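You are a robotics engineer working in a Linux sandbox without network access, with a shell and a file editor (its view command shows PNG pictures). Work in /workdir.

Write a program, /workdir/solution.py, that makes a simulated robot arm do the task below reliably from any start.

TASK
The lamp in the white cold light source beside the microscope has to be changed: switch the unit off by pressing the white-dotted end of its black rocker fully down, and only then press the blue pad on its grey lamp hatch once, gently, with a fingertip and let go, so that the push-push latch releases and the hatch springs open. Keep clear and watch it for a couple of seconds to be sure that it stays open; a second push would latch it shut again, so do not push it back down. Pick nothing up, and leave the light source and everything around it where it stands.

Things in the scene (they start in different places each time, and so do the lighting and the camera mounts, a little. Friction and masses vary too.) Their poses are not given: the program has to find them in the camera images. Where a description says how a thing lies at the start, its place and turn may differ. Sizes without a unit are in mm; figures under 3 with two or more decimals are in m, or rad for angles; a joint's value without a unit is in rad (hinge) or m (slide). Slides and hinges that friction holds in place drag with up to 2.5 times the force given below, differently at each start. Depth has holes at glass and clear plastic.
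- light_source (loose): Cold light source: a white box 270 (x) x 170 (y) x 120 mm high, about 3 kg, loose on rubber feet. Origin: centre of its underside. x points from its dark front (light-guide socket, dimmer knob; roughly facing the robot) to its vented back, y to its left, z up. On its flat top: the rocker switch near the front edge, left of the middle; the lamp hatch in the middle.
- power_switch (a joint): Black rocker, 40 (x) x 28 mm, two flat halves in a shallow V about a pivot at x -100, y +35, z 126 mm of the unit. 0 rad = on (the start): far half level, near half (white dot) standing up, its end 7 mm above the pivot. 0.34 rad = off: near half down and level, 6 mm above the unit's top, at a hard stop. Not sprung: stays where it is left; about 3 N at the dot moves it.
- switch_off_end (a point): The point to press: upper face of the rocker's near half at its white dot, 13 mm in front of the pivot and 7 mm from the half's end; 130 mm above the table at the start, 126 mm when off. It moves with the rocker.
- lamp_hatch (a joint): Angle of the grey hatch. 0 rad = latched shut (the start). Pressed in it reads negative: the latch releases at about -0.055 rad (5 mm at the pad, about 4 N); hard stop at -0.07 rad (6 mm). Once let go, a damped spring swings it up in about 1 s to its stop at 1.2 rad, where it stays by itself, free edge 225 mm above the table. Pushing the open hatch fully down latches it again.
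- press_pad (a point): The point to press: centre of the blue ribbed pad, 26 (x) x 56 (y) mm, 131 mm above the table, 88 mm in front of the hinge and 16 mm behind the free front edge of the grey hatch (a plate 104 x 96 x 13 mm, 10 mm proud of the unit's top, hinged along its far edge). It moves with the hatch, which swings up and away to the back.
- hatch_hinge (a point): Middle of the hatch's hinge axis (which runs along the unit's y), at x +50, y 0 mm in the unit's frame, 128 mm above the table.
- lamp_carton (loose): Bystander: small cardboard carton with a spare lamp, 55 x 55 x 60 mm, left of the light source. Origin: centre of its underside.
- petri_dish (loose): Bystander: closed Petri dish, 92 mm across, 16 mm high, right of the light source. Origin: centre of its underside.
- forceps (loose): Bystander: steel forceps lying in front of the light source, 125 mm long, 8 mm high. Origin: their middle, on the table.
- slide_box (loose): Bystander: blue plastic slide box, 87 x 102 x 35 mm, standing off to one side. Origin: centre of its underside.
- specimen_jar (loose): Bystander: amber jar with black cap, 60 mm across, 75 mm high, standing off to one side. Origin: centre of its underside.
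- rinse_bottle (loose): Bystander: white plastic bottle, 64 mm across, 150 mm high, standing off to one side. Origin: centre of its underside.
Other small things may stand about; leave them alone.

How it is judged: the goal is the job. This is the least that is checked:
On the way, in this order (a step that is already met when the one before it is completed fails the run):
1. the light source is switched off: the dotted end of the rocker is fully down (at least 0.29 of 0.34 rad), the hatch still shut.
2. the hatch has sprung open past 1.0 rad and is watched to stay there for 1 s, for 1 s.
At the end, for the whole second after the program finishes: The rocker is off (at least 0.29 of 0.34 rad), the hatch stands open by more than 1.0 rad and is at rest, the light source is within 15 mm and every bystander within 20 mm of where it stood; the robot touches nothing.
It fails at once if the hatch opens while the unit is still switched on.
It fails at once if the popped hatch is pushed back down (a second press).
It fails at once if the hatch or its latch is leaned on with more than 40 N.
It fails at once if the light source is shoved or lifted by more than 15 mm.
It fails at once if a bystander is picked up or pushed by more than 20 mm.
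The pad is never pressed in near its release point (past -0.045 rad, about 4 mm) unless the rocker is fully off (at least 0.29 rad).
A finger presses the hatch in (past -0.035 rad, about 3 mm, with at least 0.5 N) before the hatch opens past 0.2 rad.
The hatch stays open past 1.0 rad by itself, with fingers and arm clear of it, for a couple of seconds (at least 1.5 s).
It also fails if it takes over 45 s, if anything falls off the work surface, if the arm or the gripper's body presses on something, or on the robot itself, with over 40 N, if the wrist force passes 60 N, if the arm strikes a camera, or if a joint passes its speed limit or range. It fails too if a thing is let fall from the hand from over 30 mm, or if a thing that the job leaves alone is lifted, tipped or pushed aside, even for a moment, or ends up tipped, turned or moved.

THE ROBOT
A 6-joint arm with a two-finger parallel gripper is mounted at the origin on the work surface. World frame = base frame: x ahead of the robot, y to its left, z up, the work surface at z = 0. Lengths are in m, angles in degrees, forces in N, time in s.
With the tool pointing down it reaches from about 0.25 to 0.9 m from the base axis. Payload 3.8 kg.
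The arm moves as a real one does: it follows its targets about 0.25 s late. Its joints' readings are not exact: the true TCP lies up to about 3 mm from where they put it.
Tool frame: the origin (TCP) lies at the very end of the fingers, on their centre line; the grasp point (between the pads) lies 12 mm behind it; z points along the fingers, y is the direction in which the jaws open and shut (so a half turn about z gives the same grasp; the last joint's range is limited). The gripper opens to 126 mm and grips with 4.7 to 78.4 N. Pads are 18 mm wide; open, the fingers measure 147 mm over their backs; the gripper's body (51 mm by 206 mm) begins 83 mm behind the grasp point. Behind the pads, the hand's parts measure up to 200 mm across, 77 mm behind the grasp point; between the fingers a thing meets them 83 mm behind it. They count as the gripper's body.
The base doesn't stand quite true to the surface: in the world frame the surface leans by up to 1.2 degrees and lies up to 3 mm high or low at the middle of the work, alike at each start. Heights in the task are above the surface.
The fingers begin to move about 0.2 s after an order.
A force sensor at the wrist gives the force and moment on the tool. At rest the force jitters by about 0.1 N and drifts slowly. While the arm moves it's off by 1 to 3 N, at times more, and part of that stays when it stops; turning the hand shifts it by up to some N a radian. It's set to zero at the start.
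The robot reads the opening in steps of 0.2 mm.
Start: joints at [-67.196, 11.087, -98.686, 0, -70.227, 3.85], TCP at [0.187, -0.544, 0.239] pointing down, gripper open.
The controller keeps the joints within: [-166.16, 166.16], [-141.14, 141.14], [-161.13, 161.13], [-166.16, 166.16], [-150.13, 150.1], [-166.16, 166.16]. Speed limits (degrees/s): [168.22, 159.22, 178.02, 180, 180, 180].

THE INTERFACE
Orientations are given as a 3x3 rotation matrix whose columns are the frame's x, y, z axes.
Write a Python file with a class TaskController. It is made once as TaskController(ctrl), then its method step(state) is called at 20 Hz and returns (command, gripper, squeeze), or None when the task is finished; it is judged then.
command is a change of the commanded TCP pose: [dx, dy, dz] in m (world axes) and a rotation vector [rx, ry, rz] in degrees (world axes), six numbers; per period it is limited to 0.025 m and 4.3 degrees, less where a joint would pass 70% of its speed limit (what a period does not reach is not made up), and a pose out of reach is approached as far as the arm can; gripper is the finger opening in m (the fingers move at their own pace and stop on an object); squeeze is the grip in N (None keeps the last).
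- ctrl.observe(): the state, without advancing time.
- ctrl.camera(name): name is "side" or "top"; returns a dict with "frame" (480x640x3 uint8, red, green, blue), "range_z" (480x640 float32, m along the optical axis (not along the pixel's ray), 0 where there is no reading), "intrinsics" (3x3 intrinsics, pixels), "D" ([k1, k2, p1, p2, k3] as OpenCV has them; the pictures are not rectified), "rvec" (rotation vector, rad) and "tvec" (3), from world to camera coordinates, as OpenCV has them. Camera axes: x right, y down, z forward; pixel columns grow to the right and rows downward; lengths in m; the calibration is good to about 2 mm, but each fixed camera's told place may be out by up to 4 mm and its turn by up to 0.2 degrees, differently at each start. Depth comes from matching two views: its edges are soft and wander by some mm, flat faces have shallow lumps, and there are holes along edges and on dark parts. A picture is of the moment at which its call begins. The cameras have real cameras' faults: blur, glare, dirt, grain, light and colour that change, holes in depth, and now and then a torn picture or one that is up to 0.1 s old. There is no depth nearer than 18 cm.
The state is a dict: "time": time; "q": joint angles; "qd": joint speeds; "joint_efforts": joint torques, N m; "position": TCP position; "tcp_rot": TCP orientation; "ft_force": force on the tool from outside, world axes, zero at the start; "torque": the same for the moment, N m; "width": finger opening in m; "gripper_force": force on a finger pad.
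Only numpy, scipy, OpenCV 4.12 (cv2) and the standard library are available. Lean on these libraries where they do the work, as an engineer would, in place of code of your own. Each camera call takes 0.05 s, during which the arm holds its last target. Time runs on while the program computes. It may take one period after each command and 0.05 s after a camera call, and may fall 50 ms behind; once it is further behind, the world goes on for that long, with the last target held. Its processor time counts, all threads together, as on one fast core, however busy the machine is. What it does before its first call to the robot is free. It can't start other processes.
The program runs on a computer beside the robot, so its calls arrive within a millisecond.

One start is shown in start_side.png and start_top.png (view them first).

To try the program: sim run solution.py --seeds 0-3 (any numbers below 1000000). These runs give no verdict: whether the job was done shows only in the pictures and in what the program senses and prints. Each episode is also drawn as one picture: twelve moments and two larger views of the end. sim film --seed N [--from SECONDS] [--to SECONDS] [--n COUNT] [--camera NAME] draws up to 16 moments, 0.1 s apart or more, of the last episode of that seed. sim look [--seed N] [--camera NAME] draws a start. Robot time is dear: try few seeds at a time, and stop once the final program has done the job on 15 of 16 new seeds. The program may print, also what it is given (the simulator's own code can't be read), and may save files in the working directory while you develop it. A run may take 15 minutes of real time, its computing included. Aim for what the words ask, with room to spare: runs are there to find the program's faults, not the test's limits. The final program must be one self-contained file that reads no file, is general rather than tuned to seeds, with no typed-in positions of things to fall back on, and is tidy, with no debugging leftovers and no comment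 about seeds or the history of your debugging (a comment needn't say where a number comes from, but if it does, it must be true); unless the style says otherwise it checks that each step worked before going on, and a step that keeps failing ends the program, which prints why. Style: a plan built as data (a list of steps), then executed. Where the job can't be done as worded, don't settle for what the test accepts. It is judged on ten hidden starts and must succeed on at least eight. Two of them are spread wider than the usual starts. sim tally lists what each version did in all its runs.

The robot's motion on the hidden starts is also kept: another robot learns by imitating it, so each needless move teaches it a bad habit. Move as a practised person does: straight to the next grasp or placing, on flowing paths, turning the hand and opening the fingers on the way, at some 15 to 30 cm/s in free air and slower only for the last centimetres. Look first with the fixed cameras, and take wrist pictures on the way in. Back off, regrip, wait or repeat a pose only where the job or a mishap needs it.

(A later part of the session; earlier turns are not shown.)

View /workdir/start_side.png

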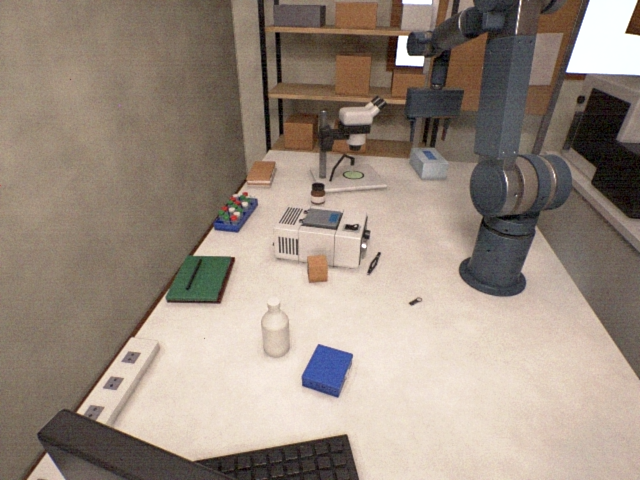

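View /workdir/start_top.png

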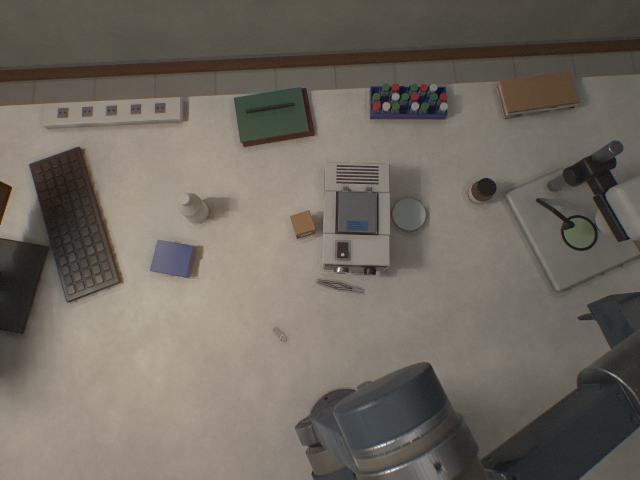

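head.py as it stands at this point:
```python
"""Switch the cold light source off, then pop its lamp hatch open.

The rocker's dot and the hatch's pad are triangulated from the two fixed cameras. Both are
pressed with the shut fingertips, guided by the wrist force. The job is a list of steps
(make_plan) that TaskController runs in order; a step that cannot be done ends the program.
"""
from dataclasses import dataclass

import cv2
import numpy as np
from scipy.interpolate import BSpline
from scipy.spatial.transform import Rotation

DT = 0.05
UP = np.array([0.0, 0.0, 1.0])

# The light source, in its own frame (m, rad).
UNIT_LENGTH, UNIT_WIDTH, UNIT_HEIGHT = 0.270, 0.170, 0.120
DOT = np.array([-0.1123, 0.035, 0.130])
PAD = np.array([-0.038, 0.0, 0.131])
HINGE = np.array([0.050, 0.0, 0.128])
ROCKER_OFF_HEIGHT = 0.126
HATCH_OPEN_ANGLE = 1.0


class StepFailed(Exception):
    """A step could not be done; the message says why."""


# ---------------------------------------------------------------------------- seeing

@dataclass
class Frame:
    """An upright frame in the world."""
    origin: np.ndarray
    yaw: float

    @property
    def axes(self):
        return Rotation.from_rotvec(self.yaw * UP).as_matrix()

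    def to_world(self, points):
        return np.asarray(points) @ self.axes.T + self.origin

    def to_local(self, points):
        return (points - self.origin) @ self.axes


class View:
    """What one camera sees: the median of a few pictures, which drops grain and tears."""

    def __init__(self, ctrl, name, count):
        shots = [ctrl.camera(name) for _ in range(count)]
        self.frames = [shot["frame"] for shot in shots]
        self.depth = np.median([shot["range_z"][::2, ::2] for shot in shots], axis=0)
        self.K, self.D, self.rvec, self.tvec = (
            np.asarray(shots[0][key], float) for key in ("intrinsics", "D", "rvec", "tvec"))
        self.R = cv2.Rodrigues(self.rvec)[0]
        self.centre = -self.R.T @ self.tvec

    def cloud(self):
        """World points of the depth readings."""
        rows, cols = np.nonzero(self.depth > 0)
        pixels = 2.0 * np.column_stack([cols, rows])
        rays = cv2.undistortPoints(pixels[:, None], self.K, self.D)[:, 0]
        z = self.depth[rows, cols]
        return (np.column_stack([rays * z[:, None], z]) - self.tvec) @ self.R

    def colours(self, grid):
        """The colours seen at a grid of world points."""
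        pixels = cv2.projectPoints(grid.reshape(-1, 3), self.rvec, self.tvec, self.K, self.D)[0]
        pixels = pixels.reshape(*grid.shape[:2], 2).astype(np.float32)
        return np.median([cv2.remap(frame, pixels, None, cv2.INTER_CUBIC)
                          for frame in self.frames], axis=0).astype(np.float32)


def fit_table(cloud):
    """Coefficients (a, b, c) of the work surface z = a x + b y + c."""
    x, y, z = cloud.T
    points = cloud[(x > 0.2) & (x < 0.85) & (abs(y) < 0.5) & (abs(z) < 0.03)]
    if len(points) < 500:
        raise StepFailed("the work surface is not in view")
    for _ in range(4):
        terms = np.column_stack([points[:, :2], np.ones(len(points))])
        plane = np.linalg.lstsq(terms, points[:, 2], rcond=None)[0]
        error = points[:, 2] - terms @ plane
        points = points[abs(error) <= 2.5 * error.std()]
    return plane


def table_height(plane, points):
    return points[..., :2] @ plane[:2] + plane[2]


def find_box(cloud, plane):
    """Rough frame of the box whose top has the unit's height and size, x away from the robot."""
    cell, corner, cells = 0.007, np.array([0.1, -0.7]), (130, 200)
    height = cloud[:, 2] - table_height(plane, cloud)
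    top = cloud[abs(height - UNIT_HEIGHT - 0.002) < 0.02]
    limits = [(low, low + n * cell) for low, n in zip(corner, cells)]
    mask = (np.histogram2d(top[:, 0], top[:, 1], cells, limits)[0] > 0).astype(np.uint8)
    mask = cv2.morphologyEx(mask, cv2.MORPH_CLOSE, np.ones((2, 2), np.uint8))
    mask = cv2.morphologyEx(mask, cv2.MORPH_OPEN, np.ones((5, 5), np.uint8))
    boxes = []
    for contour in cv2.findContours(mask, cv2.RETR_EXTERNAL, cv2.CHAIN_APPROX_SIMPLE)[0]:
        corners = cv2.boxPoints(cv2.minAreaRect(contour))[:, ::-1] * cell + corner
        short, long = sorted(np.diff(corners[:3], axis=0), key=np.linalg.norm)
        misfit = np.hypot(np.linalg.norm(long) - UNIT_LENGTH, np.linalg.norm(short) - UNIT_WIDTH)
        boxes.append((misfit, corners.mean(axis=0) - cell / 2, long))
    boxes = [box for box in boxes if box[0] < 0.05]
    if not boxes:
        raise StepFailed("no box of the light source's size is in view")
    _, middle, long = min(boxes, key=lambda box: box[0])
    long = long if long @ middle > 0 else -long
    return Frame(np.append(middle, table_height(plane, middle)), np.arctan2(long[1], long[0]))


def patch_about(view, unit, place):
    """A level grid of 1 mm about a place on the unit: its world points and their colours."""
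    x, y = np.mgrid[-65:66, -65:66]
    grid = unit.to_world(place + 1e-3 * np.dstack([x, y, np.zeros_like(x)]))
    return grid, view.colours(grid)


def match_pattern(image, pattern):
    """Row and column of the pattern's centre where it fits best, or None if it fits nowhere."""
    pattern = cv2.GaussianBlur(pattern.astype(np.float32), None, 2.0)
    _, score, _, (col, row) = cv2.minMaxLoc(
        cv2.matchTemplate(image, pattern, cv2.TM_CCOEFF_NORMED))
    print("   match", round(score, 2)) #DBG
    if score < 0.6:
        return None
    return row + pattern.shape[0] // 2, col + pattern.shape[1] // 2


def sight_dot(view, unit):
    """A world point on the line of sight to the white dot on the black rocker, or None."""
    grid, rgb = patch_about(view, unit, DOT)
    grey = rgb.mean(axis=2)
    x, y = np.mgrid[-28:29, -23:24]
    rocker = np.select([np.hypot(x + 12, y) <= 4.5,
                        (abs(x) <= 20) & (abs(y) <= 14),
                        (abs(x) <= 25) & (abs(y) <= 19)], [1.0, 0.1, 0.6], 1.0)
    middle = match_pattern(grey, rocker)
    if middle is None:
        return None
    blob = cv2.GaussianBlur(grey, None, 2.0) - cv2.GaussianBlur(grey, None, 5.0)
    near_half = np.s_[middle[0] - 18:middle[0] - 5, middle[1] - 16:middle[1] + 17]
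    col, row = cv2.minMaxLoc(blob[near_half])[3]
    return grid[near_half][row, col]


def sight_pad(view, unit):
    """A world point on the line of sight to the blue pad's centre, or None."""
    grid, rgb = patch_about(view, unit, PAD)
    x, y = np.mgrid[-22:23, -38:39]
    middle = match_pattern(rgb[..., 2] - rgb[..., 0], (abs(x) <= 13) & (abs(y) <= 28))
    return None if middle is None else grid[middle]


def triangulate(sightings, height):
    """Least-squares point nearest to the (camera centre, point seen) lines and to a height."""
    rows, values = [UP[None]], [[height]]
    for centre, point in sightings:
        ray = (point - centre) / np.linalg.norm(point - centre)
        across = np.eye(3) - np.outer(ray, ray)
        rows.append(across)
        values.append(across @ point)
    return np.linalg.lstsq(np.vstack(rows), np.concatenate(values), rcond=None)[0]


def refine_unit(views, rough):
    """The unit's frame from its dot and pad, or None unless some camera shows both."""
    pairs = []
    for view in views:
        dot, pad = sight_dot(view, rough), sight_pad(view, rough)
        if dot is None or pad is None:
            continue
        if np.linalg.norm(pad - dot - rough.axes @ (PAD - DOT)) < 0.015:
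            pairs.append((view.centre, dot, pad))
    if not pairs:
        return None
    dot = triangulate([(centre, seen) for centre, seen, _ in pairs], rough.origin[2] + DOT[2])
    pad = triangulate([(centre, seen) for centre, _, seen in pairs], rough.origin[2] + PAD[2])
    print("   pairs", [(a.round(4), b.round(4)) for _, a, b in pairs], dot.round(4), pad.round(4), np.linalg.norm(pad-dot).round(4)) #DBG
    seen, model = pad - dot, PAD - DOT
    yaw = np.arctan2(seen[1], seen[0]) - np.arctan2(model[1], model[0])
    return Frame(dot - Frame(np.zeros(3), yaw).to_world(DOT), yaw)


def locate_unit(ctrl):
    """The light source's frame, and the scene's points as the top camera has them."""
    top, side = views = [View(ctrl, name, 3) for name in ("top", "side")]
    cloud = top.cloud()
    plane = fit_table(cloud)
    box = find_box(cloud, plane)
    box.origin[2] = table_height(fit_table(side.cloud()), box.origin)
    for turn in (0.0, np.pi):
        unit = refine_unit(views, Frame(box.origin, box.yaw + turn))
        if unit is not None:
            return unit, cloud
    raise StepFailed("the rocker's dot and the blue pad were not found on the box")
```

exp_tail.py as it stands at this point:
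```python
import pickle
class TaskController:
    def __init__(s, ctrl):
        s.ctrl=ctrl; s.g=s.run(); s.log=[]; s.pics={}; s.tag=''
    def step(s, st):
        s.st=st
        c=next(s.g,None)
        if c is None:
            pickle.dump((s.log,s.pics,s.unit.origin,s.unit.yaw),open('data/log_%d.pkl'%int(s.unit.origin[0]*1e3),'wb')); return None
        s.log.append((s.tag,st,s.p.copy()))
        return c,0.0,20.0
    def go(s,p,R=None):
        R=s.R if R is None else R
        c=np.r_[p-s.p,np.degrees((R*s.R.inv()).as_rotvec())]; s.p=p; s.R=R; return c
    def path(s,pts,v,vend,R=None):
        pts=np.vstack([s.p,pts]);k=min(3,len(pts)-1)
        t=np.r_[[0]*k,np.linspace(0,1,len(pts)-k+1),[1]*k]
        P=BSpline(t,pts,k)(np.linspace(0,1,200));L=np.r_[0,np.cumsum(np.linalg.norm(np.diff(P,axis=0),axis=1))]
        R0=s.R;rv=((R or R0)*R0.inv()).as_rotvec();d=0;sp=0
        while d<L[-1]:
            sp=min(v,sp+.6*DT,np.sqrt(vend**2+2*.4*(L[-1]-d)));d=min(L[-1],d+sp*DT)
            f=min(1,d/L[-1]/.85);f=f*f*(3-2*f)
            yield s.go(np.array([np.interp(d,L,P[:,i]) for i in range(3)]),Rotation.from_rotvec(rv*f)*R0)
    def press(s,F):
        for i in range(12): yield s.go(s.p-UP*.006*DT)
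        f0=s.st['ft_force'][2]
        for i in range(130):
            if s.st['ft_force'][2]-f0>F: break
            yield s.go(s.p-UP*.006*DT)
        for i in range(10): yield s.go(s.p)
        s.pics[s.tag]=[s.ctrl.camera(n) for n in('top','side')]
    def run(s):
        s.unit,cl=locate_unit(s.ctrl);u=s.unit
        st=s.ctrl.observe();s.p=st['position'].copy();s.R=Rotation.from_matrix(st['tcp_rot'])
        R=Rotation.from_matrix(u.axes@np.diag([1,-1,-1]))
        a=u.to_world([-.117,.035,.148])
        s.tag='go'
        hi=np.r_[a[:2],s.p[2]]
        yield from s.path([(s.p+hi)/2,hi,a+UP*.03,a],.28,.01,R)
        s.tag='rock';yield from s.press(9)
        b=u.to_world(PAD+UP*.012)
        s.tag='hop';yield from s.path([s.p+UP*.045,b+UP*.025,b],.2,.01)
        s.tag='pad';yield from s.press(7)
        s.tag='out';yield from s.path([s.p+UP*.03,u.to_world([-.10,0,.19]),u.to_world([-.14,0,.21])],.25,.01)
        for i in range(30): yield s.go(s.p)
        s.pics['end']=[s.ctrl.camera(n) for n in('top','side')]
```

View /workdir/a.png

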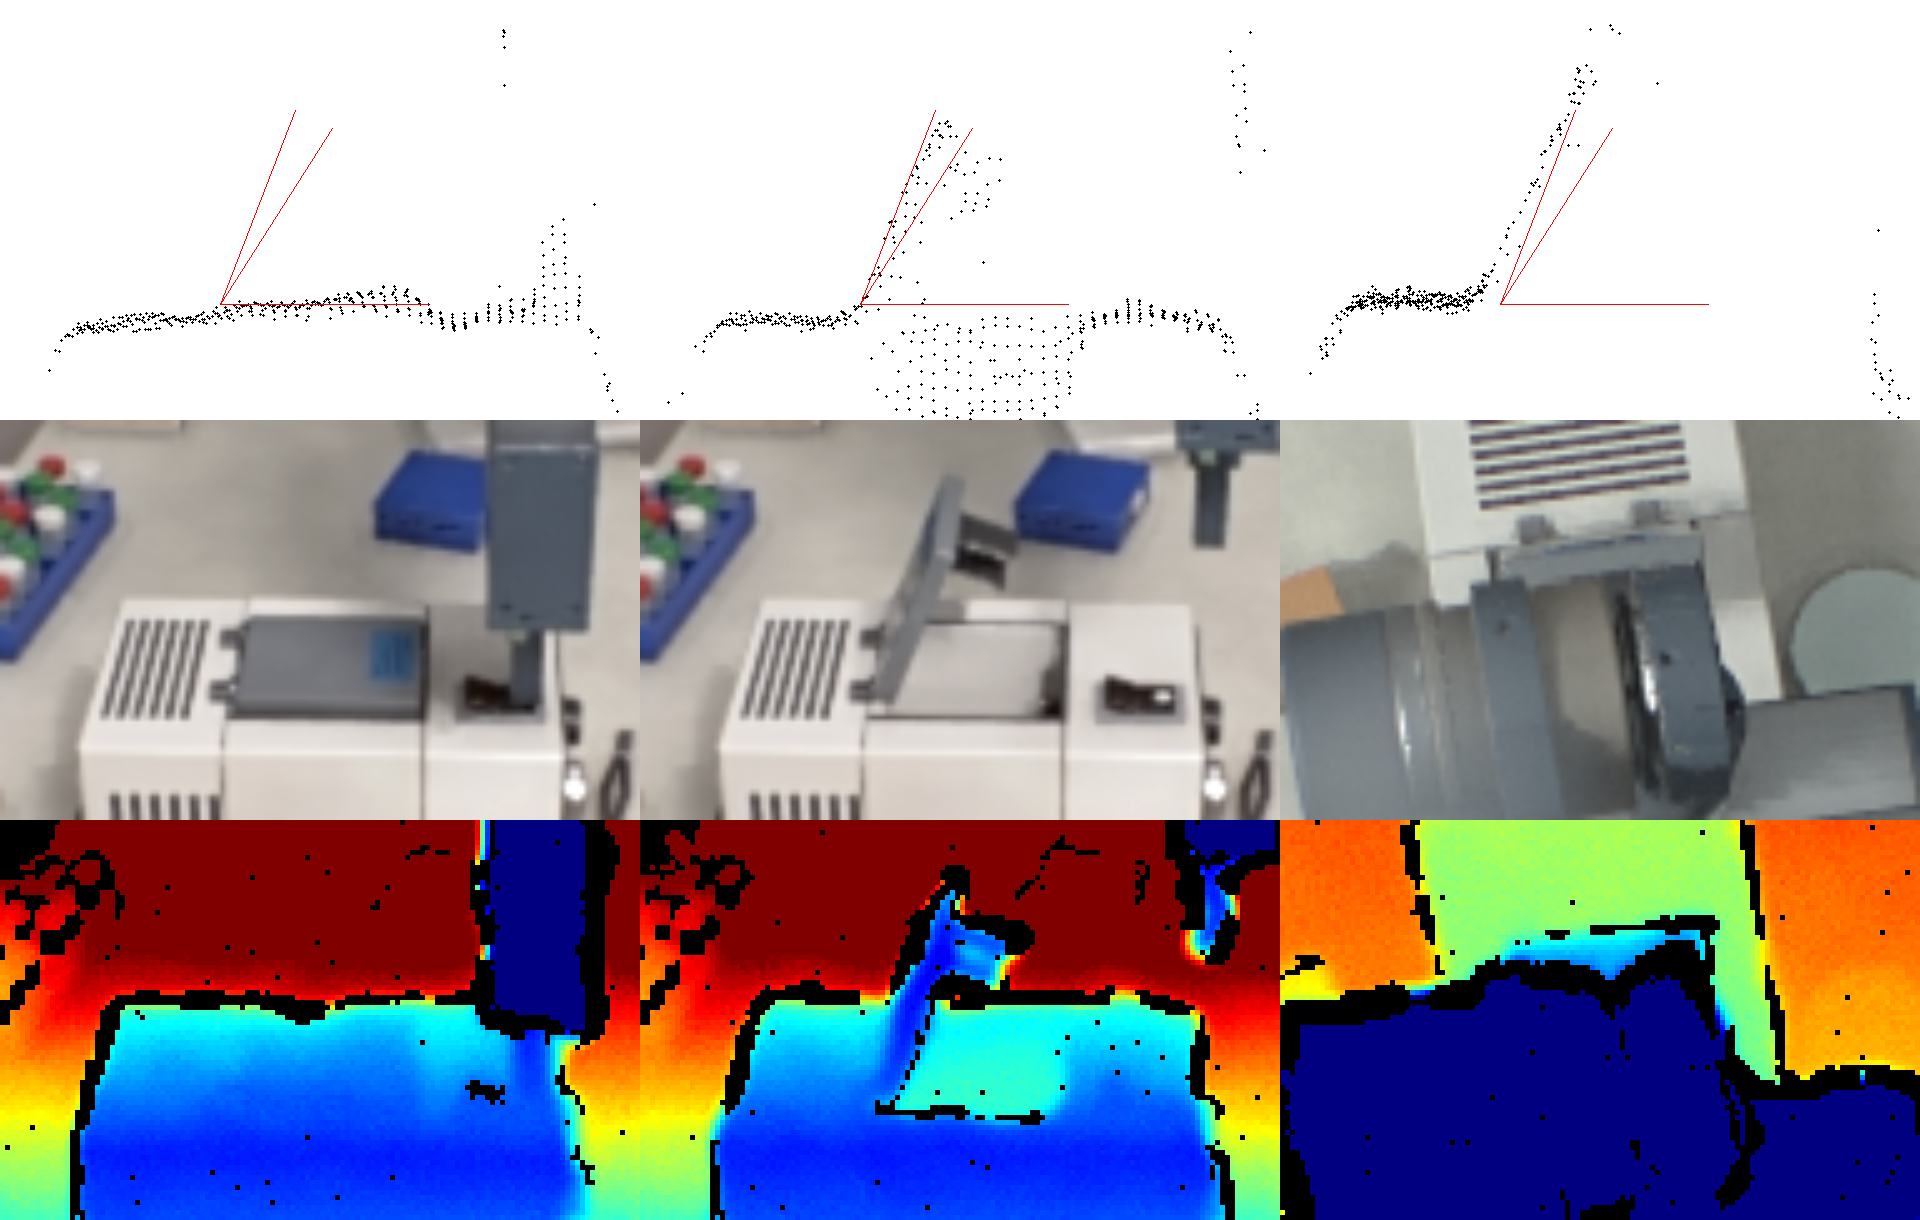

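```bash
cd /workdir; python3 - <<'E'
s=open('head.py').read()
s=''.join(l for l in s.splitlines(True) if '#DBG' not in l)
s=s.replace('''"""The light source's frame, and the scene's points as the top camera has them."""''','''"""The light source's frame."""''').replace("return unit, cloud","return unit")
s=s.replace('''    plane = fit_table(cloud)
    box = find_box(cloud, plane)''','''    box = find_box(cloud, fit_table(cloud))''')
s=s.replace('''(make_plan) that TaskController''','''(PLAN) that TaskController''')
s=s.replace('''ROCKER_OFF_HEIGHT = 0.126
HATCH_OPEN_ANGLE = 1.0
''','''
# Motion (m/s, m/s^2) and touch (N).
FREE_SPEED, PRESS_SPEED, CREEP_SPEED = 0.28, 0.010, 0.0025
SPEED_UP, SLOW_DOWN = 0.6, 0.4
SQUEEZE, TOUCH_FORCE, BUMP_FORCE = 10.0, 1.2, 20.0
''')
s=s.replace("# The light source, in its own frame (m, rad).","# The light source, in its own frame (m).")
s+='''
def hatch_angle(ctrl, unit):
    """Angle of the hatch's upper face in the side camera's depth; 0 if nothing stands there."""
    x, y, z = (unit.to_local(View(ctrl, "side", 1).cloud()) - HINGE).T
    radius, angle = np.hypot(x, z), np.arctan2(z, -x)
    swept = (abs(y) < 0.055) & (radius > 0.045) & (radius < 0.11) & (angle > 0.2) & (angle < 1.5)
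    return np.percentile(angle[swept], 90) if swept.sum() >= 10 else 0.0


# ---------------------------------------------------------------------------- the plan

@dataclass
class Locate:
    """Find the light source with the fixed cameras."""
    name: str
    tries: int


@dataclass
class Move:
    """One flowing move of the shut, downward fingers to a place in the unit's frame."""
    name: str
    to: tuple
    rise: float        # the path sets off towards a point this far above its start
    drop: float        # and arrives from a point this far above its end
    end_speed: float


@dataclass
class Press:
    """Push straight down, through a control's stroke, until its hard stop is felt."""
    name: str
    stroke: float       # from first touch to the stop
    least: float        # a shorter felt stroke has not worked the control
    stop_force: float   # well above what moves the control
    stop_height: float  # of the fingertip at the stop, in the unit's frame
    tries: int


@dataclass
class Watch:
    """Keep still until the hatch has been seen open for long enough."""
    name: str
    angle: float
    seconds: float
    patience: float


# The fingertip covers the dot but is set 4 mm forward, to keep off the rocker's rising half.
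OVER_ROCKER = (DOT[0] - 0.004, DOT[1], 0.143)
OVER_PAD = (PAD[0], PAD[1], 0.137)
# Up and to the front, out of the hatch's swing and out of the side camera's view of it.
LET_GO = Move("let go and keep clear", (-0.135, -0.02, 0.20), rise=0.03, drop=0.0, end_speed=0.0)

PLAN = [
    Locate("find the light source", tries=4),
    Move("reach over the rocker", OVER_ROCKER, rise=0.0, drop=0.095, end_speed=PRESS_SPEED),
    Press("switch off", stroke=0.0067, least=0.0058, stop_force=9.0, stop_height=0.126, tries=3),
    Move("hop over to the pad", OVER_PAD, rise=0.04, drop=0.03, end_speed=PRESS_SPEED),
    Press("press the pad", stroke=0.0058, least=0.005, stop_force=6.5, stop_height=0.125, tries=1),
    LET_GO,
    Watch("watch the hatch stay open", angle=1.0, seconds=2.2, patience=7.0),
]


# ---------------------------------------------------------------------------- carrying it out

class TaskController:
    """Runs PLAN. Each kind of step is a generator that yields one command a period."""

    def __init__(self, ctrl):
        self.ctrl = ctrl
        self.state = None
        self.unit = None
        self.position = self.rotation = None  # the commanded pose
        self.commands = self.run()

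    def step(self, state):
        self.state = state
        command = next(self.commands, None)
        return None if command is None else (command, 0.0, SQUEEZE)

    def run(self):
        actions = {Locate: self.locate, Move: self.move, Press: self.press, Watch: self.watch}
        for step in PLAN:
            try:
                yield from actions[type(step)](step)
            except StepFailed as why:
                print(f"Stopped at '{step.name}': {why}")
                if isinstance(step, (Move, Press)):
                    yield from self.back_off()
                return
        print("Done: the light source is off and its hatch stays open.")

    def locate(self, step):
        for tries_left in reversed(range(step.tries)):
            try:
                self.unit = locate_unit(self.ctrl)
                break
            except StepFailed:
                if not tries_left:
                    raise
        state = self.ctrl.observe()
        self.position = np.array(state["position"])
        self.rotation = Rotation.from_matrix(state["tcp_rot"])
        yield self.command(self.position)

    def move(self, step):
        goal = self.unit.to_world(step.to)
        bends = [self.position + step.rise * UP] if step.rise else []
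        if step.drop:
            bends += [goal + step.drop * UP, goal + step.drop / 3 * UP]
        start = self.state["time"]
        for command in self.glide(bends + [goal], step.end_speed, self.pressing_rotation()):
            yield command
            lifted_off = self.state["time"] - start > 0.6
            if lifted_off and np.linalg.norm(self.state["ft_force"]) > BUMP_FORCE:
                raise StepFailed("the hand bumped into something")
        if self.state["width"] > 0.005:
            raise StepFailed("the fingers did not shut")

    def press(self, step):
        top = -np.inf
        for tries_left in reversed(range(step.tries)):
            above = self.position.copy()
            touch, stop = yield from self.push_to_stop(step)
            top = max(top, touch)
            if step.least <= top - stop <= step.stroke + 0.002:
                # The stop tells the unit's height better than the cameras do.
                self.unit.origin[2] = stop - step.stop_height
                return
            if tries_left:
                # A part stroke means the finger is over the pivot; else it is off the front end.
                shift = -0.006 if 0.002 < touch - stop < step.least else 0.006
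                again = above + self.unit.axes @ [shift, 0.0, 0.0]
                yield from self.glide([above + 0.01 * UP, again + 0.01 * UP, again], PRESS_SPEED)
        raise StepFailed(f"it gave {1e3 * (top - stop):.1f} mm, not {1e3 * step.stroke:.1f} mm")

    def push_to_stop(self, step):
        """Go down until the hard stop; returns the heights of the first touch and of the stop."""
        lowest = self.unit.origin[2] + step.stop_height - 0.012
        heights, forces, touch, zero = [], [], None, 0.0
        while self.position[2] > lowest:
            heights.append(self.state["position"][2])
            forces.append(self.state["ft_force"][2])
            if touch is None and len(forces) > 6:
                zero = np.median(forces[:-3])
                if min(forces[-3:]) - zero > TOUCH_FORCE:
                    touch = np.mean(heights[-4:-2])
            if forces[-1] - zero > step.stop_force:
                return heights[-1] if touch is None else touch, heights[-1]
            # The arm follows late, so the target slows where the stop is due, before it is felt.
            to_stop = np.inf if touch is None else self.position[2] - (touch - step.stroke)
            down = np.clip(to_stop, CREEP_SPEED * DT, PRESS_SPEED * DT)
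            yield self.command(self.position - down * UP)
        raise StepFailed("no hard stop was felt")

    def watch(self, step):
        start = not_open_at = self.state["time"]
        angles = [0.0, 0.0]
        while self.state["time"] - not_open_at < step.seconds:
            angles.append(hatch_angle(self.ctrl, self.unit))
            angle = np.median(angles[-3:])
            if angle <= step.angle:
                not_open_at = self.state["time"]
                if not_open_at - start > step.patience:
                    raise StepFailed(f"the hatch is seen at {angle:.2f} rad")
            yield from self.hold(0.1)

    def back_off(self):
        """After a failure: up and to the front, so as not to be left leaning on anything."""
        away = self.position + self.unit.axes @ [-0.05, 0.0, 0.07]
        yield from self.glide([self.position + 0.03 * UP, away], 0.0)
        yield from self.hold(0.5)

    def pressing_rotation(self):
        """Fingers down, the hand's long side across the unit, the last joint near mid-range."""
        sign = 1.0 if self.unit.axes[:, 0] @ self.unit.origin > 0 else -1.0
        return Rotation.from_matrix(self.unit.axes @ np.diag([sign, -sign, -1.0]))

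    def glide(self, points, end_speed, rotation=None):
        """Follow the Bezier curve with these further control points, turning on the way."""
        control = np.vstack([self.position, *points])
        curve = BPoly(control[:, None], [0.0, 1.0])(np.linspace(0.0, 1.0, 200))
        along = np.append(0.0, np.cumsum(np.linalg.norm(np.diff(curve, axis=0), axis=1)))
        turn = Slerp([0.0, 1.0], Rotation.concatenate(
            [self.rotation, self.rotation if rotation is None else rotation]))
        done = speed = 0.0
        while done < along[-1]:
            braking = np.sqrt(end_speed ** 2 + 2 * SLOW_DOWN * (along[-1] - done))
            speed = min(FREE_SPEED, speed + SPEED_UP * DT, braking)
            done = min(along[-1], done + speed * DT)
            share = min(1.0, done / (0.85 * along[-1]))
            position = np.array([np.interp(done, along, axis) for axis in curve.T])
            yield self.command(position, turn(min(1.0, share ** 2 * (3 - 2 * share))))

    def hold(self, seconds):
        for _ in range(round(seconds / DT)):
            yield self.command(self.position)

    def command(self, position, rotation=None):
        """The change that takes the commanded pose to this one."""
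        rotation = self.rotation if rotation is None else rotation
        turn = (rotation * self.rotation.inv()).as_rotvec(degrees=True)
        change = np.concatenate([position - self.position, turn])
        self.position, self.rotation = position, rotation
        return change
'''
s=s.replace("import BSpline","import BPoly").replace("import Rotation","import Rotation, Slerp")
s=s.replace("bends += [goal + step.drop * UP, goal + step.drop / 3 * UP]","bends += [goal + step.drop * UP] * 2")
s=s.replace("rise=0.04, drop=0.03","rise=0.04, drop=0.025")
open('solution.py','w').write(s)
E
cat > wrap.py <<'E'

import pickle
_T=TaskController; _ha=hatch_angle; _ang=[]; _mp=match_pattern
def hatch_angle(c,u):
    a=_ha(c,u);_ang.append(round(float(a),2));return a
class TaskController(_T):
    log=[]
    def step(s,st):
        r=_T.step(s,st);s.log.append(('',st,s.position.copy()))
        if r is None:
            print('angles',_ang,'unit',s.unit.origin.round(4),np.degrees(s.unit.yaw).round(1))
            pickle.dump((s.log,{'end':[s.ctrl.camera(n) for n in('top','side')]},s.unit.origin,s.unit.yaw),open('data/log_%d.pkl'%int(s.unit.origin[0]*1e4),'wb'))
        return r
    def push_to_stop(s,step):
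        i=len(s.log);r=yield from _T.push_to_stop(s,step)
        print(step.name,'t %.2f-%.2f'%(s.log[i][1]['time'],s.state['time']),'stroke %.2f'%(1e3*(r[0]-r[1])),'stop-nominal %.2f'%(1e3*(r[1]-s.unit.origin[2]-step.stop_height)),'xy err',(1e3*(s.state['position']-s.position))[:2].round(1))
        print('  ',' '.join('%.1f'%l[1]['ft_force'][2] for l in s.log[i:]),'%.1f'%s.state['ft_force'][2])
        return r
E
python3 - <<'E'
import sys;sys.path.insert(0,'/workdir')
from solution import *
for c in ([[.187,-.544,.239],[.47,.06,.238],[.47,.06,.238],[.47,.06,.143]],[[0,0,.124],[0,0,.164],[.078,0,.162],[.078,0,.162],[.078,0,.137]]):
    print((BPoly(np.array(c)[:,None],[0,1])(np.linspace(0,1,11))*1e3).round().tolist())
E
cat solution.py wrap.py > dbg.py; sim run dbg.py --seeds 1-3
```

```text
[[187.0, -544.0, 239.0], [264.0, -380.0, 239.0], [325.0, -249.0, 238.0], [373.0, -147.0, 236.0], [409.0, -70.0, 232.0], [435.0, -16.0, 226.0], [452.0, 21.0, 218.0], [462.0, 44.0, 205.0], [468.0, 55.0, 189.0], [470.0, 59.0, 169.0], [470.0, 60.0, 143.0]]
[[0.0, 0.0, 124.0], [4.0, 0.0, 138.0], [14.0, 0.0, 147.0], [27.0, 0.0, 153.0], [41.0, 0.0, 157.0], [54.0, 0.0, 159.0], [64.0, 0.0, 158.0], [71.0, 0.0, 156.0], [76.0, 0.0, 152.0], [78.0, 0.0, 146.0], [78.0, 0.0, 137.0]]
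seed 1: ran (13.1 s)
  peaks (forces smoothed over 0.04 s; joint_speed as a share of its limit): {'wrist_N': 12.84, 'joint_speed': 0.24}
  printed:
    switch off t 3.60-5.55 stroke 6.79 stop-nominal 2.27 xy err [-0.8 -0.3]
       -0.9 -0.9 -1.2 -0.8 -0.6 -0.5 0.1 -0.2 -0.0 -0.0 -0.4 -0.0 -0.1 -0.2 0.0 0.2 0.1 -0.0 0.4 -0.1 -0.1 0.2 1.9 5.1 5.6 5.8 6.0 5.7 5.7 5.7 5.2 5.7 5.1 4.8 4.9 4.8 5.0 5.1 6.9 9.4
    press the pad t 6.45-8.35 stroke 6.18 stop-nominal -0.49 xy err [0.3 0. ]
       -0.0 -0.3 -0.2 -0.7 -0.3 0.0 0.1 -0.4 0.0 -0.2 -0.0 0.1 -0.3 0.1 0.2 0.0 0.0 -0.2 0.1 0.1 0.1 1.2 2.8 3.4 3.4 3.8 4.1 4.4 4.3 4.3 4.3 4.7 4.3 4.5 4.5 4.3 5.0 6.3 6.9
    Done: the light source is off and its hatch stays open.
    angles [0.89, 1.1, 1.2, 1.2, 1.19, 1.21, 1.2, 1.21, 1.2, 1.2, 1.19, 1.21, 1.19, 1.22, 1.22, 1.2] unit [0.5909 0.1509 0.0014] 32.2
seed 2: ran (12.4 s)
  peaks (forces smoothed over 0.04 s; joint_speed as a share of its limit): {'wrist_N': 14.2, 'joint_speed': 0.21}
  printed:
    switch off t 3.30-5.00 stroke 6.30 stop-nominal 3.79 xy err [-0.9  0.3]
       -0.1 -0.2 -0.7 -0.6 -0.1 -0.0 0.4 0.0 0.3 0.4 0.5 0.5 0.3 0.4 0.2 0.1 0.1 0.2 0.3 0.3 4.8 5.2 5.5 5.9 5.9 5.7 5.6 5.4 5.5 5.0 4.9 4.7 5.1 7.9 10.2
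    press the pad t 5.90-7.65 stroke 5.93 stop-nominal 0.63 xy err [0.6 0.1]
       0.3 -0.5 -0.6 -0.1 -0.4 -0.2 -0.2 -0.0 -0.2 0.0 -0.1 0.3 -0.3 -0.2 -0.1 -0.3 -0.1 -0.0 -0.2 0.3 2.4 3.3 3.9 4.1 4.0 4.3 4.6 4.3 4.6 4.5 4.6 4.4 4.5 4.8 6.3 7.1
    Done: the light source is off and its hatch stays open.
    angles [0.79, 1.02, 1.14, 1.09, 1.13, 1.11, 1.14, 1.11, 1.11, 1.11, 1.08, 1.15, 1.11, 1.09, 1.11, 1.11] unit [ 0.6166 -0.0808  0.0042] -20.0
seed 3: ran (13.15 s)
  peaks (forces smoothed over 0.04 s; joint_speed as a share of its limit): {'wrist_N': 13.78, 'joint_speed': 0.23}
  printed:
    switch off t 3.30-5.65 stroke 6.46 stop-nominal -1.40 xy err [-0.1  0.2]
       -0.6 -1.1 -1.1 -0.9 -0.8 -0.2 -0.4 -0.3 -0.5 -0.4 -0.3 -0.3 -0.1 -0.3 -0.1 -0.1 -0.0 -0.3 -0.1 -0.2 0.0 -0.4 0.1 0.1 -0.1 -0.0 0.1 -0.0 0.2 0.5 2.9 3.2 3.5 3.7 3.1 3.3 3.5 3.0 2.7 2.9 2.6 2.6 2.8 3.0 5.1 7.2 8.4 9.5
    press the pad t 6.55-8.40 stroke 6.24 stop-nominal -0.15 xy err [0.2 0. ]
       -0.4 0.3 -0.7 -0.6 -0.6 -0.6 -0.7 -0.6 -0.5 -0.2 -0.1 -0.2 -0.6 -0.2 -0.4 -0.4 -0.5 -0.6 -0.3 -0.4 0.6 2.7 3.1 3.2 3.3 3.2 3.3 3.9 3.8 3.9 3.9 3.7 3.7 3.6 3.5 3.9 5.1 6.4
    Done: the light source is off and its hatch stays open.
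    angles [0.92, 1.05, 1.21, 1.19, 1.22, 1.21, 1.2, 1.23, 1.18, 1.19, 1.2, 1.2, 1.22, 1.21, 1.19, 1.22] unit [0.6043 0.0007 0.0029] 8.6
seed 1 drawn, picture: /workdir/pics/film_8_1.png
seed 2 drawn, picture: /workdir/pics/film_8_2.png
seed 3 drawn, picture: /workdir/pics/film_8_3.png
3 run
```

```bash
cd /workdir; sim film --seed 2 --from 3.0 --to 9.0 --n 16 --camera side; ls data; cat > t5.py <<'E'
import pickle,sys,glob
from solution import *
out=[]
for f in sys.argv[1:]:
    log,pics,o,yaw=pickle.load(open(f,'rb'));u=Frame(o,yaw);c=pics['end'][1]
    p=cv2.projectPoints(u.to_world([-.04,0,.15])[None],c['rvec'],c['tvec'],c['intrinsics'],c['D'])[0].ravel().astype(int)
    out.append(cv2.resize(c['frame'][p[1]-40:p[1]+40,p[0]-48:p[0]+48,::-1],None,fx=5,fy=5,interpolation=cv2.INTER_CUBIC))
while len(out)%4: out.append(out[0]*0)
cv2.imwrite('a.png',np.vstack([np.hstack(out[i:i+4]) for i in range(0,len(out),4)]))
E
python3 t5.py data/log_????.pkl
python3 - <<'E'
import pickle
from solution import *
log,pics,o,yaw=pickle.load(open('data/log_6165.pkl' if __import__('os').path.exists('data/log_6165.pkl') else 'data/log_6166.pkl','rb'));u=Frame(o,yaw)
for _,st,p in log:
    t=st['time']
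    if 3<t<3.9 or 4.9<t<6.6 or 7.6<t<8.8: print('%.2f'%t,(u.to_local(st['position'])*1e3).round(1),(st['ft_force']@u.axes).round(1))
E
```

View /workdir/a.png

```text
picture: /workdir/pics/part_0_2.png
cap_539896.pkl
cap_579602.pkl
cap_757649.pkl
cap_931861.pkl
log_5909.pkl
log_592.pkl
log_6043.pkl
log_6166.pkl
3.05 [-122.2   17.3  195. ] [0.1 0.4 0.4]
3.10 [-120.3   23.2  187.3] [-0.   1.2 -0.5]
3.15 [-118.1   27.8  180.2] [0.7 0.9 0.3]
3.20 [-116.1   31.1  173.3] [0.1 0.5 0.3]
3.25 [-115.2   32.9  166.4] [0.3 0.3 0.1]
3.30 [-115.4   33.7  159.5] [ 0.5  0.1 -0.1]
3.35 [-115.9   33.9  153.3] [ 0.7  0.  -0.2]
3.40 [-116.5   33.9  148.4] [-0.1  0.2 -0.7]
3.45 [-116.8   33.9  144.9] [-0.6  0.2 -0.6]
3.50 [-116.8   34.1  142.7] [-0.  -0.  -0.1]
3.55 [-116.5   34.3  141.3] [ 0.2  0.1 -0. ]
3.60 [-116.1   34.6  140.3] [0.1 0.2 0.4]
3.65 [-115.9   34.8  139.5] [ 0.1 -0.   0. ]
3.70 [-115.9   34.9  138.8] [-0.1  0.   0.3]
3.75 [-115.9   35.   138. ] [-0.3  0.2  0.4]
3.80 [-116.    35.   137.3] [-0.   0.3  0.5]
3.85 [-116.1   35.1  136.5] [-0.2  0.3  0.5]
4.95 [-117.2   35.   125.4] [-6.4  2.2  7.9]
5.00 [-117.2   34.9  125.4] [-6.9  2.1 10.2]
5.05 [-117.2   35.   125.3] [-7.3  1.9 11.7]
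5.10 [-117.2   35.   125.3] [-7.1  2.  12.2]
5.15 [-117.2   35.   125.3] [-7.3  1.9 12.1]
5.20 [-117.2   35.   125.3] [-7.3  2.3 11.9]
5.25 [-117.2   35.   125.3] [-7.3  2.  12.2]
5.30 [-117.3   34.9  125.4] [-3.6  3.2  6.3]
5.35 [-117.3   34.9  126.4] [-0.8  1.1 -0.8]
5.40 [-116.2   34.2  129.4] [-1.9  0.9 -1.3]
5.45 [-112.    33.   134.7] [-1.4  0.3 -1.4]
5.50 [-104.4   31.2  141.7] [-1.8  0.1 -0. ]
5.55 [-95.1  28.7 148.2] [-0.7  0.4  0.9]
5.60 [-85.6  25.5 153. ] [-0.3  1.1  1.2]
5.65 [-76.5  21.9 155.9] [-0.1  0.6  0.3]
5.70 [-67.9  18.1 157.2] [0.6 0.2 0.8]
5.75 [-60.1  14.5 157.2] [ 0.7 -0.2  0.5]
5.80 [-53.3  11.1 155.8] [0.8 0.  0.5]
5.85 [-48.5   7.9 153.1] [ 0.9 -0.5  0.6]
5.90 [-46.    5.1 149.4] [ 0.8 -0.1  0.3]
5.95 [-45.3   2.9 145.5] [-0.5 -0.3 -0.5]
6.00 [-44.2   1.5 141.9] [ 0.2 -0.1 -0.6]
6.05 [-43.2   0.8 139.4] [-0.6  0.  -0.1]
6.10 [-42.3   0.4 137.8] [-0.1  0.3 -0.4]
6.15 [-41.4   0.3 137. ] [-0.1  0.5 -0.2]
6.20 [-40.5   0.3 136.5] [ 0.4  0.5 -0.2]
6.25 [-39.7   0.4 136.2] [ 0.4 -0.  -0. ]
6.30 [-39.1   0.4 135.8] [ 0.6  0.1 -0.2]
6.35 [-38.7   0.4 135.3] [-0.   0.4  0. ]
6.40 [-38.4   0.4 134.8] [-0.1 -0.2 -0.1]
6.45 [-38.2   0.4 134.3] [-0.   0.1  0.3]
6.50 [-37.9   0.4 133.8] [-0.2 -0.2 -0.3]
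6.55 [-37.6   0.4 133.4] [ 0.1  0.2 -0.2]
7.65 [-37.5   0.3 125. ] [3.4 1.2 7.1]
7.70 [-37.5   0.3 124.9] [3.4 1.7 7.6]
7.75 [-37.5   0.3 124.9] [3.4 1.4 7.9]
7.80 [-37.5   0.3 124.9] [3.5 1.3 8. ]
7.85 [-37.5   0.3 124.9] [3.5 1.5 8. ]
7.90 [-37.5   0.3 124.9] [3.2 1.4 7.8]
7.95 [-37.5   0.2 125.2] [4.4 1.6 3.3]
8.00 [-39.4  -0.3 126.8] [3.5 1.3 2.2]
8.05 [-43.2  -1.5 130.1] [2.3 1.3 1.4]
8.10 [-47.6  -2.9 135.3] [2.6 0.6 1.6]
8.15 [-52.9  -4.5 141.8] [ 1.  -0.  -0.1]
8.20 [-59.2  -6.4 148.7] [1.5 0.4 0.9]
8.25 [-66.2  -8.6 155.6] [1.  0.9 0.8]
8.30 [-74.2 -11.  162.1] [-0.1  0.3  0.3]
8.35 [-82.4 -13.1 168.1] [-0.1  0.4  0.4]
8.40 [-90.6 -14.9 173.5] [0.2 0.4 0.1]
8.45 [-98.3 -16.6 178.4] [ 0.6 -0.3 -0. ]
8.50 [-105.5  -18.   182.7] [ 0.1 -0.3 -0.1]
8.55 [-112.   -19.2  186.4] [-0.1  0.4 -0.2]
8.60 [-117.7  -20.3  189.5] [ 0.2  0.  -0.2]
8.70 [-126.4  -21.4  194.5] [-0.3 -0.   0. ]
8.75 [-129.2  -21.3  196.4] [-0.1  0.1 -0.3]
```

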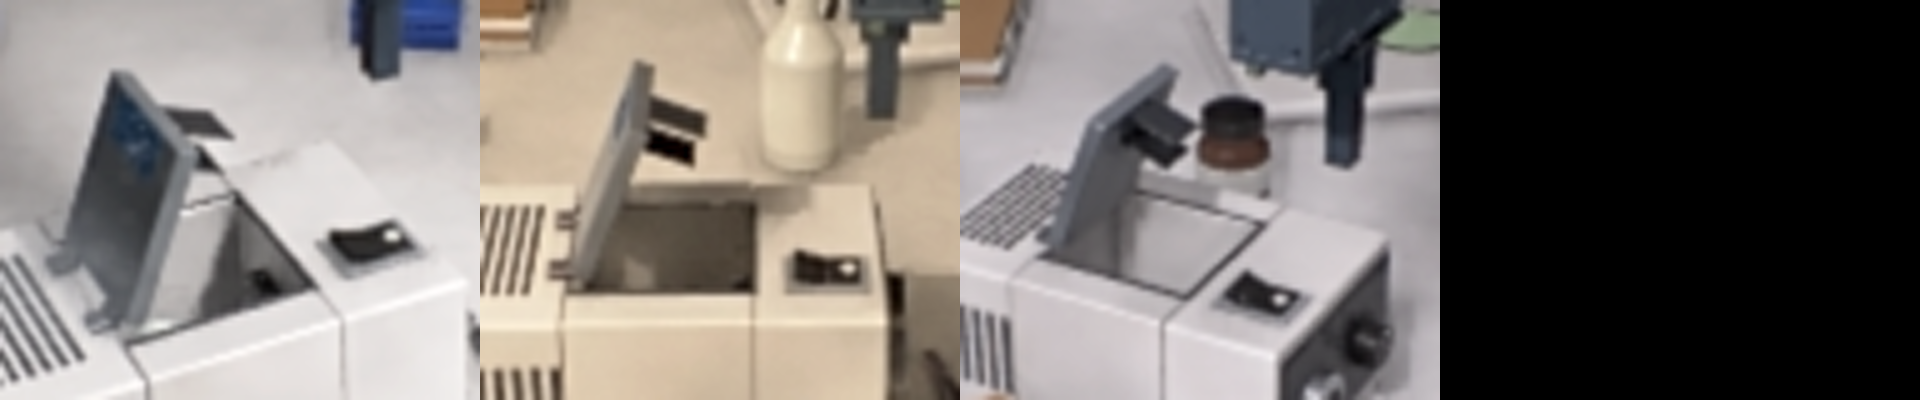

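```bash
cd /workdir; sed -i 's/DOT\[1\], 0.143)/DOT[1], 0.145)/; s/rise=0.03, drop=0.0, end_speed=0.0)/rise=0.04, drop=0.0, end_speed=0.0)/' solution.py
for e in 0.013 -0.014; do (cat solution.py wrap.py; echo "PLAN[1].to=(OVER_ROCKER[0]+$e,)+OVER_ROCKER[1:]") > dbg.py; sim run dbg.py --seeds 3; done
```

```text
seed 3: ran (13.75 s)
  peaks (forces smoothed over 0.04 s; joint_speed as a share of its limit): {'wrist_N': 28.24, 'joint_speed': 0.22}
  printed:
    switch off t 3.30-5.55 stroke 2.75 stop-nominal -0.26 xy err [-0.5 -0. ]
       -0.4 -0.9 -1.0 -1.0 -0.9 -0.2 -0.5 -0.4 -0.5 -0.4 -0.3 -0.3 -0.1 -0.3 -0.1 -0.1 -0.0 -0.3 -0.1 -0.2 0.1 -0.4 0.1 0.0 -0.1 -0.0 0.1 -0.0 0.2 -0.1 -0.4 -0.3 -0.2 -0.1 -0.7 -0.5 -0.2 -0.5 -0.5 1.8 5.6 6.2 7.0 7.2 6.7 13.9
    switch off t 6.00-8.35 stroke 1.94 stop-nominal -1.39 xy err [-0.1  0.2]
       -0.8 0.3 0.2 0.1 0.2 0.1 0.1 -0.4 -0.2 -0.1 -0.3 -0.4 -0.1 -0.1 -0.0 -0.1 -0.0 -0.3 -0.5 -0.6 -0.2 -0.1 -0.3 -0.7 -0.3 -0.4 -0.5 -0.5 -0.5 -0.2 -0.3 -0.6 -0.1 -0.2 -0.2 -0.3 -0.4 -0.3 -0.1 -0.2 -0.2 -0.1 -0.0 3.4 3.4 3.5 4.7 14.0
    switch off t 8.80-11.10 stroke 1.32 stop-nominal -0.24 xy err [0.5 0.1]
       -0.6 -0.1 -0.0 0.5 -0.1 -0.4 -0.5 -0.4 -0.7 -0.4 -0.2 -0.4 -0.3 -0.2 -0.4 -0.1 -0.2 -0.6 -0.2 -0.0 -0.3 -0.2 0.1 0.1 -0.5 -0.5 -0.5 -0.4 -0.1 -0.5 -0.1 -0.4 -0.6 -0.4 0.2 -0.3 -0.3 -0.7 -0.3 -0.6 -0.2 -0.2 4.8 7.5 8.0 8.6 15.4
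    Stopped at 'switch off': it gave 2.7 mm, not 6.7 mm
    angles [] unit [0.6043 0.0007 0.0045] 8.6
seed 3 drawn, picture: /workdir/pics/film_9_3.png
1 run
seed 3: ran (15.6 s)
  peaks (forces smoothed over 0.04 s; joint_speed as a share of its limit): {'wrist_N': 22.97, 'joint_speed': 0.23}
  printed:
    switch off t 3.25-7.30 stroke 9.79 stop-nominal -7.28 xy err [-0.3  0.2]
       -0.8 -0.8 -1.1 -1.1 -0.8 -0.7 -0.1 -0.4 -0.3 -0.5 -0.4 -0.3 -0.3 -0.1 -0.3 -0.1 -0.1 -0.0 -0.3 -0.1 -0.2 0.0 -0.4 0.1 0.0 -0.1 -0.0 0.1 -0.0 0.2 -0.1 -0.4 -0.3 -0.2 -0.1 -0.6 -0.5 -0.2 0.1 1.1 2.5 2.6 2.8 3.0 3.1 2.5 2.5 2.6 2.5 2.4 2.5 2.1 1.9 2.1 2.0 1.9 2.1 1.9 1.8 2.1 3.9 5.0 5.5 5.1 6.5 5.5 6.1 7.7 6.6 7.5 6.6 5.1 4.9 5.5 3.7 5.5 3.9 5.2 5.4 4.9 5.2 8.9
    switch off t 7.80-10.15 stroke 0.00 stop-nominal -1.51 xy err [0. 0.]
       0.3 0.9 1.1 0.1 -0.1 -0.2 -0.5 -0.4 -0.3 -0.5 -0.2 -0.1 -0.0 -0.4 -0.6 -0.6 -0.4 -0.2 -0.4 -0.3 -0.2 -0.4 -0.6 -0.2 -0.5 -0.6 -0.3 -0.2 -0.6 -0.1 0.1 -0.2 -0.3 -0.1 0.0 -0.0 -0.0 -0.5 -0.2 0.1 -0.2 -0.2 0.0 0.0 -0.3 -0.4 -0.2 9.9
    switch off t 10.60-12.95 stroke 0.00 stop-nominal -1.45 xy err [ 0.  -0.1]
       -0.7 -0.9 0.2 -0.1 0.1 -0.2 -0.6 -0.4 -0.2 -0.1 -0.1 -0.1 -0.1 -0.2 -0.2 -0.2 -0.4 -0.4 -0.6 -0.5 -0.5 -0.1 -0.2 -0.7 -0.6 -0.6 -0.5 -0.7 -0.3 -0.5 -0.1 -0.2 -0.4 -0.3 -0.2 -0.3 0.1 -0.2 -0.2 -0.2 -0.1 -0.5 -0.4 -0.3 -0.3 -0.4 0.4 11.3
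    Stopped at 'switch off': it gave 4.0 mm, not 6.7 mm
    angles [] unit [0.6043 0.0007 0.0045] 8.6
seed 3 drawn, picture: /workdir/pics/film_10_3.png
1 run
```

```bash
cd /workdir; python3 - <<'E'
s=open('solution.py').read()
a=s.index('    def press(self');b=s.index('    def push_to_stop')
s=s[:a]+'''    def press(self, step):
        """A press has worked if the whole stroke was felt. A control left part-way has less to
        give, so a further try also counts if it finds the same stop a little way along: the
        face then lies level."""
        strokes, stops = [], []
        for tries_left in reversed(range(step.tries)):
            above = self.position.copy()
            touch, stop = yield from self.push_to_stop(step)
            strokes.append(touch - stop)
            stops.append(stop)
            whole = step.least <= strokes[-1] <= step.stroke + 0.002
            level = len(stops) > 1 and abs(stop - stops[-2]) < 0.0004 and max(strokes) > 0.001
            if whole or level:
                # The stop tells the unit's height better than the cameras do.
                self.unit.origin[2] = stop - step.stop_height
                return
            if tries_left:
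                # A part stroke means the finger is over the pivot; else it is off the front end.
                shift = -0.006 if 0.001 < strokes[0] < step.least else 0.006
                again = above + self.unit.axes @ [shift, 0.0, 0.0]
                yield from self.glide([above + 0.01 * UP, again + 0.01 * UP, again], PRESS_SPEED)
        raise StepFailed(f"it gave {1e3 * max(strokes):.1f} mm, not {1e3 * step.stroke:.1f} mm")

'''+s[b:]
open('solution.py','w').write(s)
E
for e in 0.013 -0.014; do (cat solution.py wrap.py; echo "PLAN[1].to=(OVER_ROCKER[0]+$e,)+OVER_ROCKER[1:]") > dbg.py; sim run dbg.py --seeds 3 | grep -v '^       '; done
rm data/log*; cat solution.py wrap.py > dbg.py; sim run dbg.py --seeds 10-13 | grep -v '^       '
```

```text
seed 3: ran (18.7 s)
  peaks (forces smoothed over 0.04 s; joint_speed as a share of its limit): {'wrist_N': 26.98, 'joint_speed': 0.22}
  printed:
    switch off t 3.30-5.55 stroke 2.75 stop-nominal -0.26 xy err [-0.5 -0. ]
    switch off t 6.00-8.35 stroke 1.94 stop-nominal -1.39 xy err [-0.1  0.2]
    switch off t 8.80-11.15 stroke 0.00 stop-nominal -1.44 xy err [ 0.  -0.2]
    press the pad t 12.05-13.95 stroke 6.43 stop-nominal -0.07 xy err [0.3 0. ]
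    Done: the light source is off and its hatch stays open.
    angles [0.93, 1.11, 1.22, 1.22, 1.2, 1.23, 1.18, 1.2, 1.22, 1.22, 1.19, 1.22, 1.22, 1.21, 1.2, 1.21] unit [0.6043 0.0007 0.003 ] 8.6
seed 3 drawn, picture: /workdir/pics/film_11_3.png
1 run
seed 3: ran (20.5 s)
  peaks (forces smoothed over 0.04 s; joint_speed as a share of its limit): {'wrist_N': 23.11, 'joint_speed': 0.23}
  printed:
    switch off t 3.25-7.30 stroke 9.79 stop-nominal -7.28 xy err [-0.3  0.2]
    switch off t 7.80-10.15 stroke 0.00 stop-nominal -1.51 xy err [0. 0.]
    switch off t 10.60-12.95 stroke 0.00 stop-nominal -1.45 xy err [ 0.  -0.1]
    press the pad t 13.85-15.75 stroke 6.39 stop-nominal -0.07 xy err [0.4 0. ]
    Done: the light source is off and its hatch stays open.
    angles [0.94, 1.13, 1.2, 1.21, 1.23, 1.21, 1.19, 1.21, 1.19, 1.21, 1.2, 1.21, 1.21, 1.23, 1.22, 1.18] unit [0.6043 0.0007 0.003 ] 8.6
seed 3 drawn, picture: /workdir/pics/film_12_3.png
1 run
seed 10: ran (12.3 s)
  peaks (forces smoothed over 0.04 s; joint_speed as a share of its limit): {'wrist_N': 12.93, 'joint_speed': 0.2}
  printed:
    switch off t 3.10-4.90 stroke 6.67 stop-nominal 6.40 xy err [-0.2  0.3]
    press the pad t 5.80-7.55 stroke 6.16 stop-nominal 0.60 xy err [ 0.2 -0.3]
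    Done: the light source is off and its hatch stays open.
    angles [0.79, 1.04, 1.12, 1.11, 1.13, 1.1, 1.08, 1.12, 1.09, 1.07, 1.09, 1.11, 1.13, 1.11, 1.08, 1.1] unit [ 0.5813 -0.1797  0.005 ] -41.8
seed 11: ran (13.2 s)
  peaks (forces smoothed over 0.04 s; joint_speed as a share of its limit): {'wrist_N': 13.96, 'joint_speed': 0.22}
  printed:
    switch off t 3.20-5.65 stroke 6.58 stop-nominal -1.06 xy err [-0.6  0.1]
    press the pad t 6.55-8.45 stroke 6.44 stop-nominal 0.03 xy err [0.2 0.1]
    Done: the light source is off and its hatch stays open.
    angles [0.92, 1.11, 1.2, 1.2, 1.21, 1.22, 1.21, 1.21, 1.21, 1.23, 1.21, 1.17, 1.19, 1.22, 1.2, 1.18] unit [ 0.6034 -0.065   0.0035] -9.4
seed 12: ran (13.8 s)
  peaks (forces smoothed over 0.04 s; joint_speed as a share of its limit): {'wrist_N': 13.4, 'joint_speed': 0.33}
  printed:
    switch off t 4.10-6.30 stroke 6.39 stop-nominal 1.14 xy err [-0.3  0. ]
    press the pad t 7.20-9.05 stroke 6.25 stop-nominal -0.01 xy err [ 0.3 -0.1]
    Done: the light source is off and its hatch stays open.
    angles [0.93, 1.07, 1.2, 1.21, 1.21, 1.21, 1.2, 1.2, 1.18, 1.19, 1.2, 1.2, 1.2, 1.18, 1.2, 1.21] unit [ 0.4605  0.2433 -0.0006] -16.2
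seed 13: ran (13.75 s)
  peaks (forces smoothed over 0.04 s; joint_speed as a share of its limit): {'wrist_N': 13.66, 'joint_speed': 0.29}
  printed:
    switch off t 3.85-6.25 stroke 6.71 stop-nominal -0.21 xy err [-0.5 -0.1]
    press the pad t 7.15-9.00 stroke 6.12 stop-nominal 0.05 xy err [ 0.5 -0.1]
    Done: the light source is off and its hatch stays open.
    angles [0.88, 1.04, 1.15, 1.15, 1.13, 1.13, 1.13, 1.14, 1.14, 1.16, 1.13, 1.14, 1.13, 1.13, 1.14, 1.17] unit [0.5167 0.167  0.0006] -10.8
seed 10 drawn, picture: /workdir/pics/film_16_10.png
seed 11 drawn, picture: /workdir/pics/film_16_11.png
seed 12 drawn, picture: /workdir/pics/film_16_12.png
seed 13 drawn, picture: /workdir/pics/film_16_13.png
4 run
```

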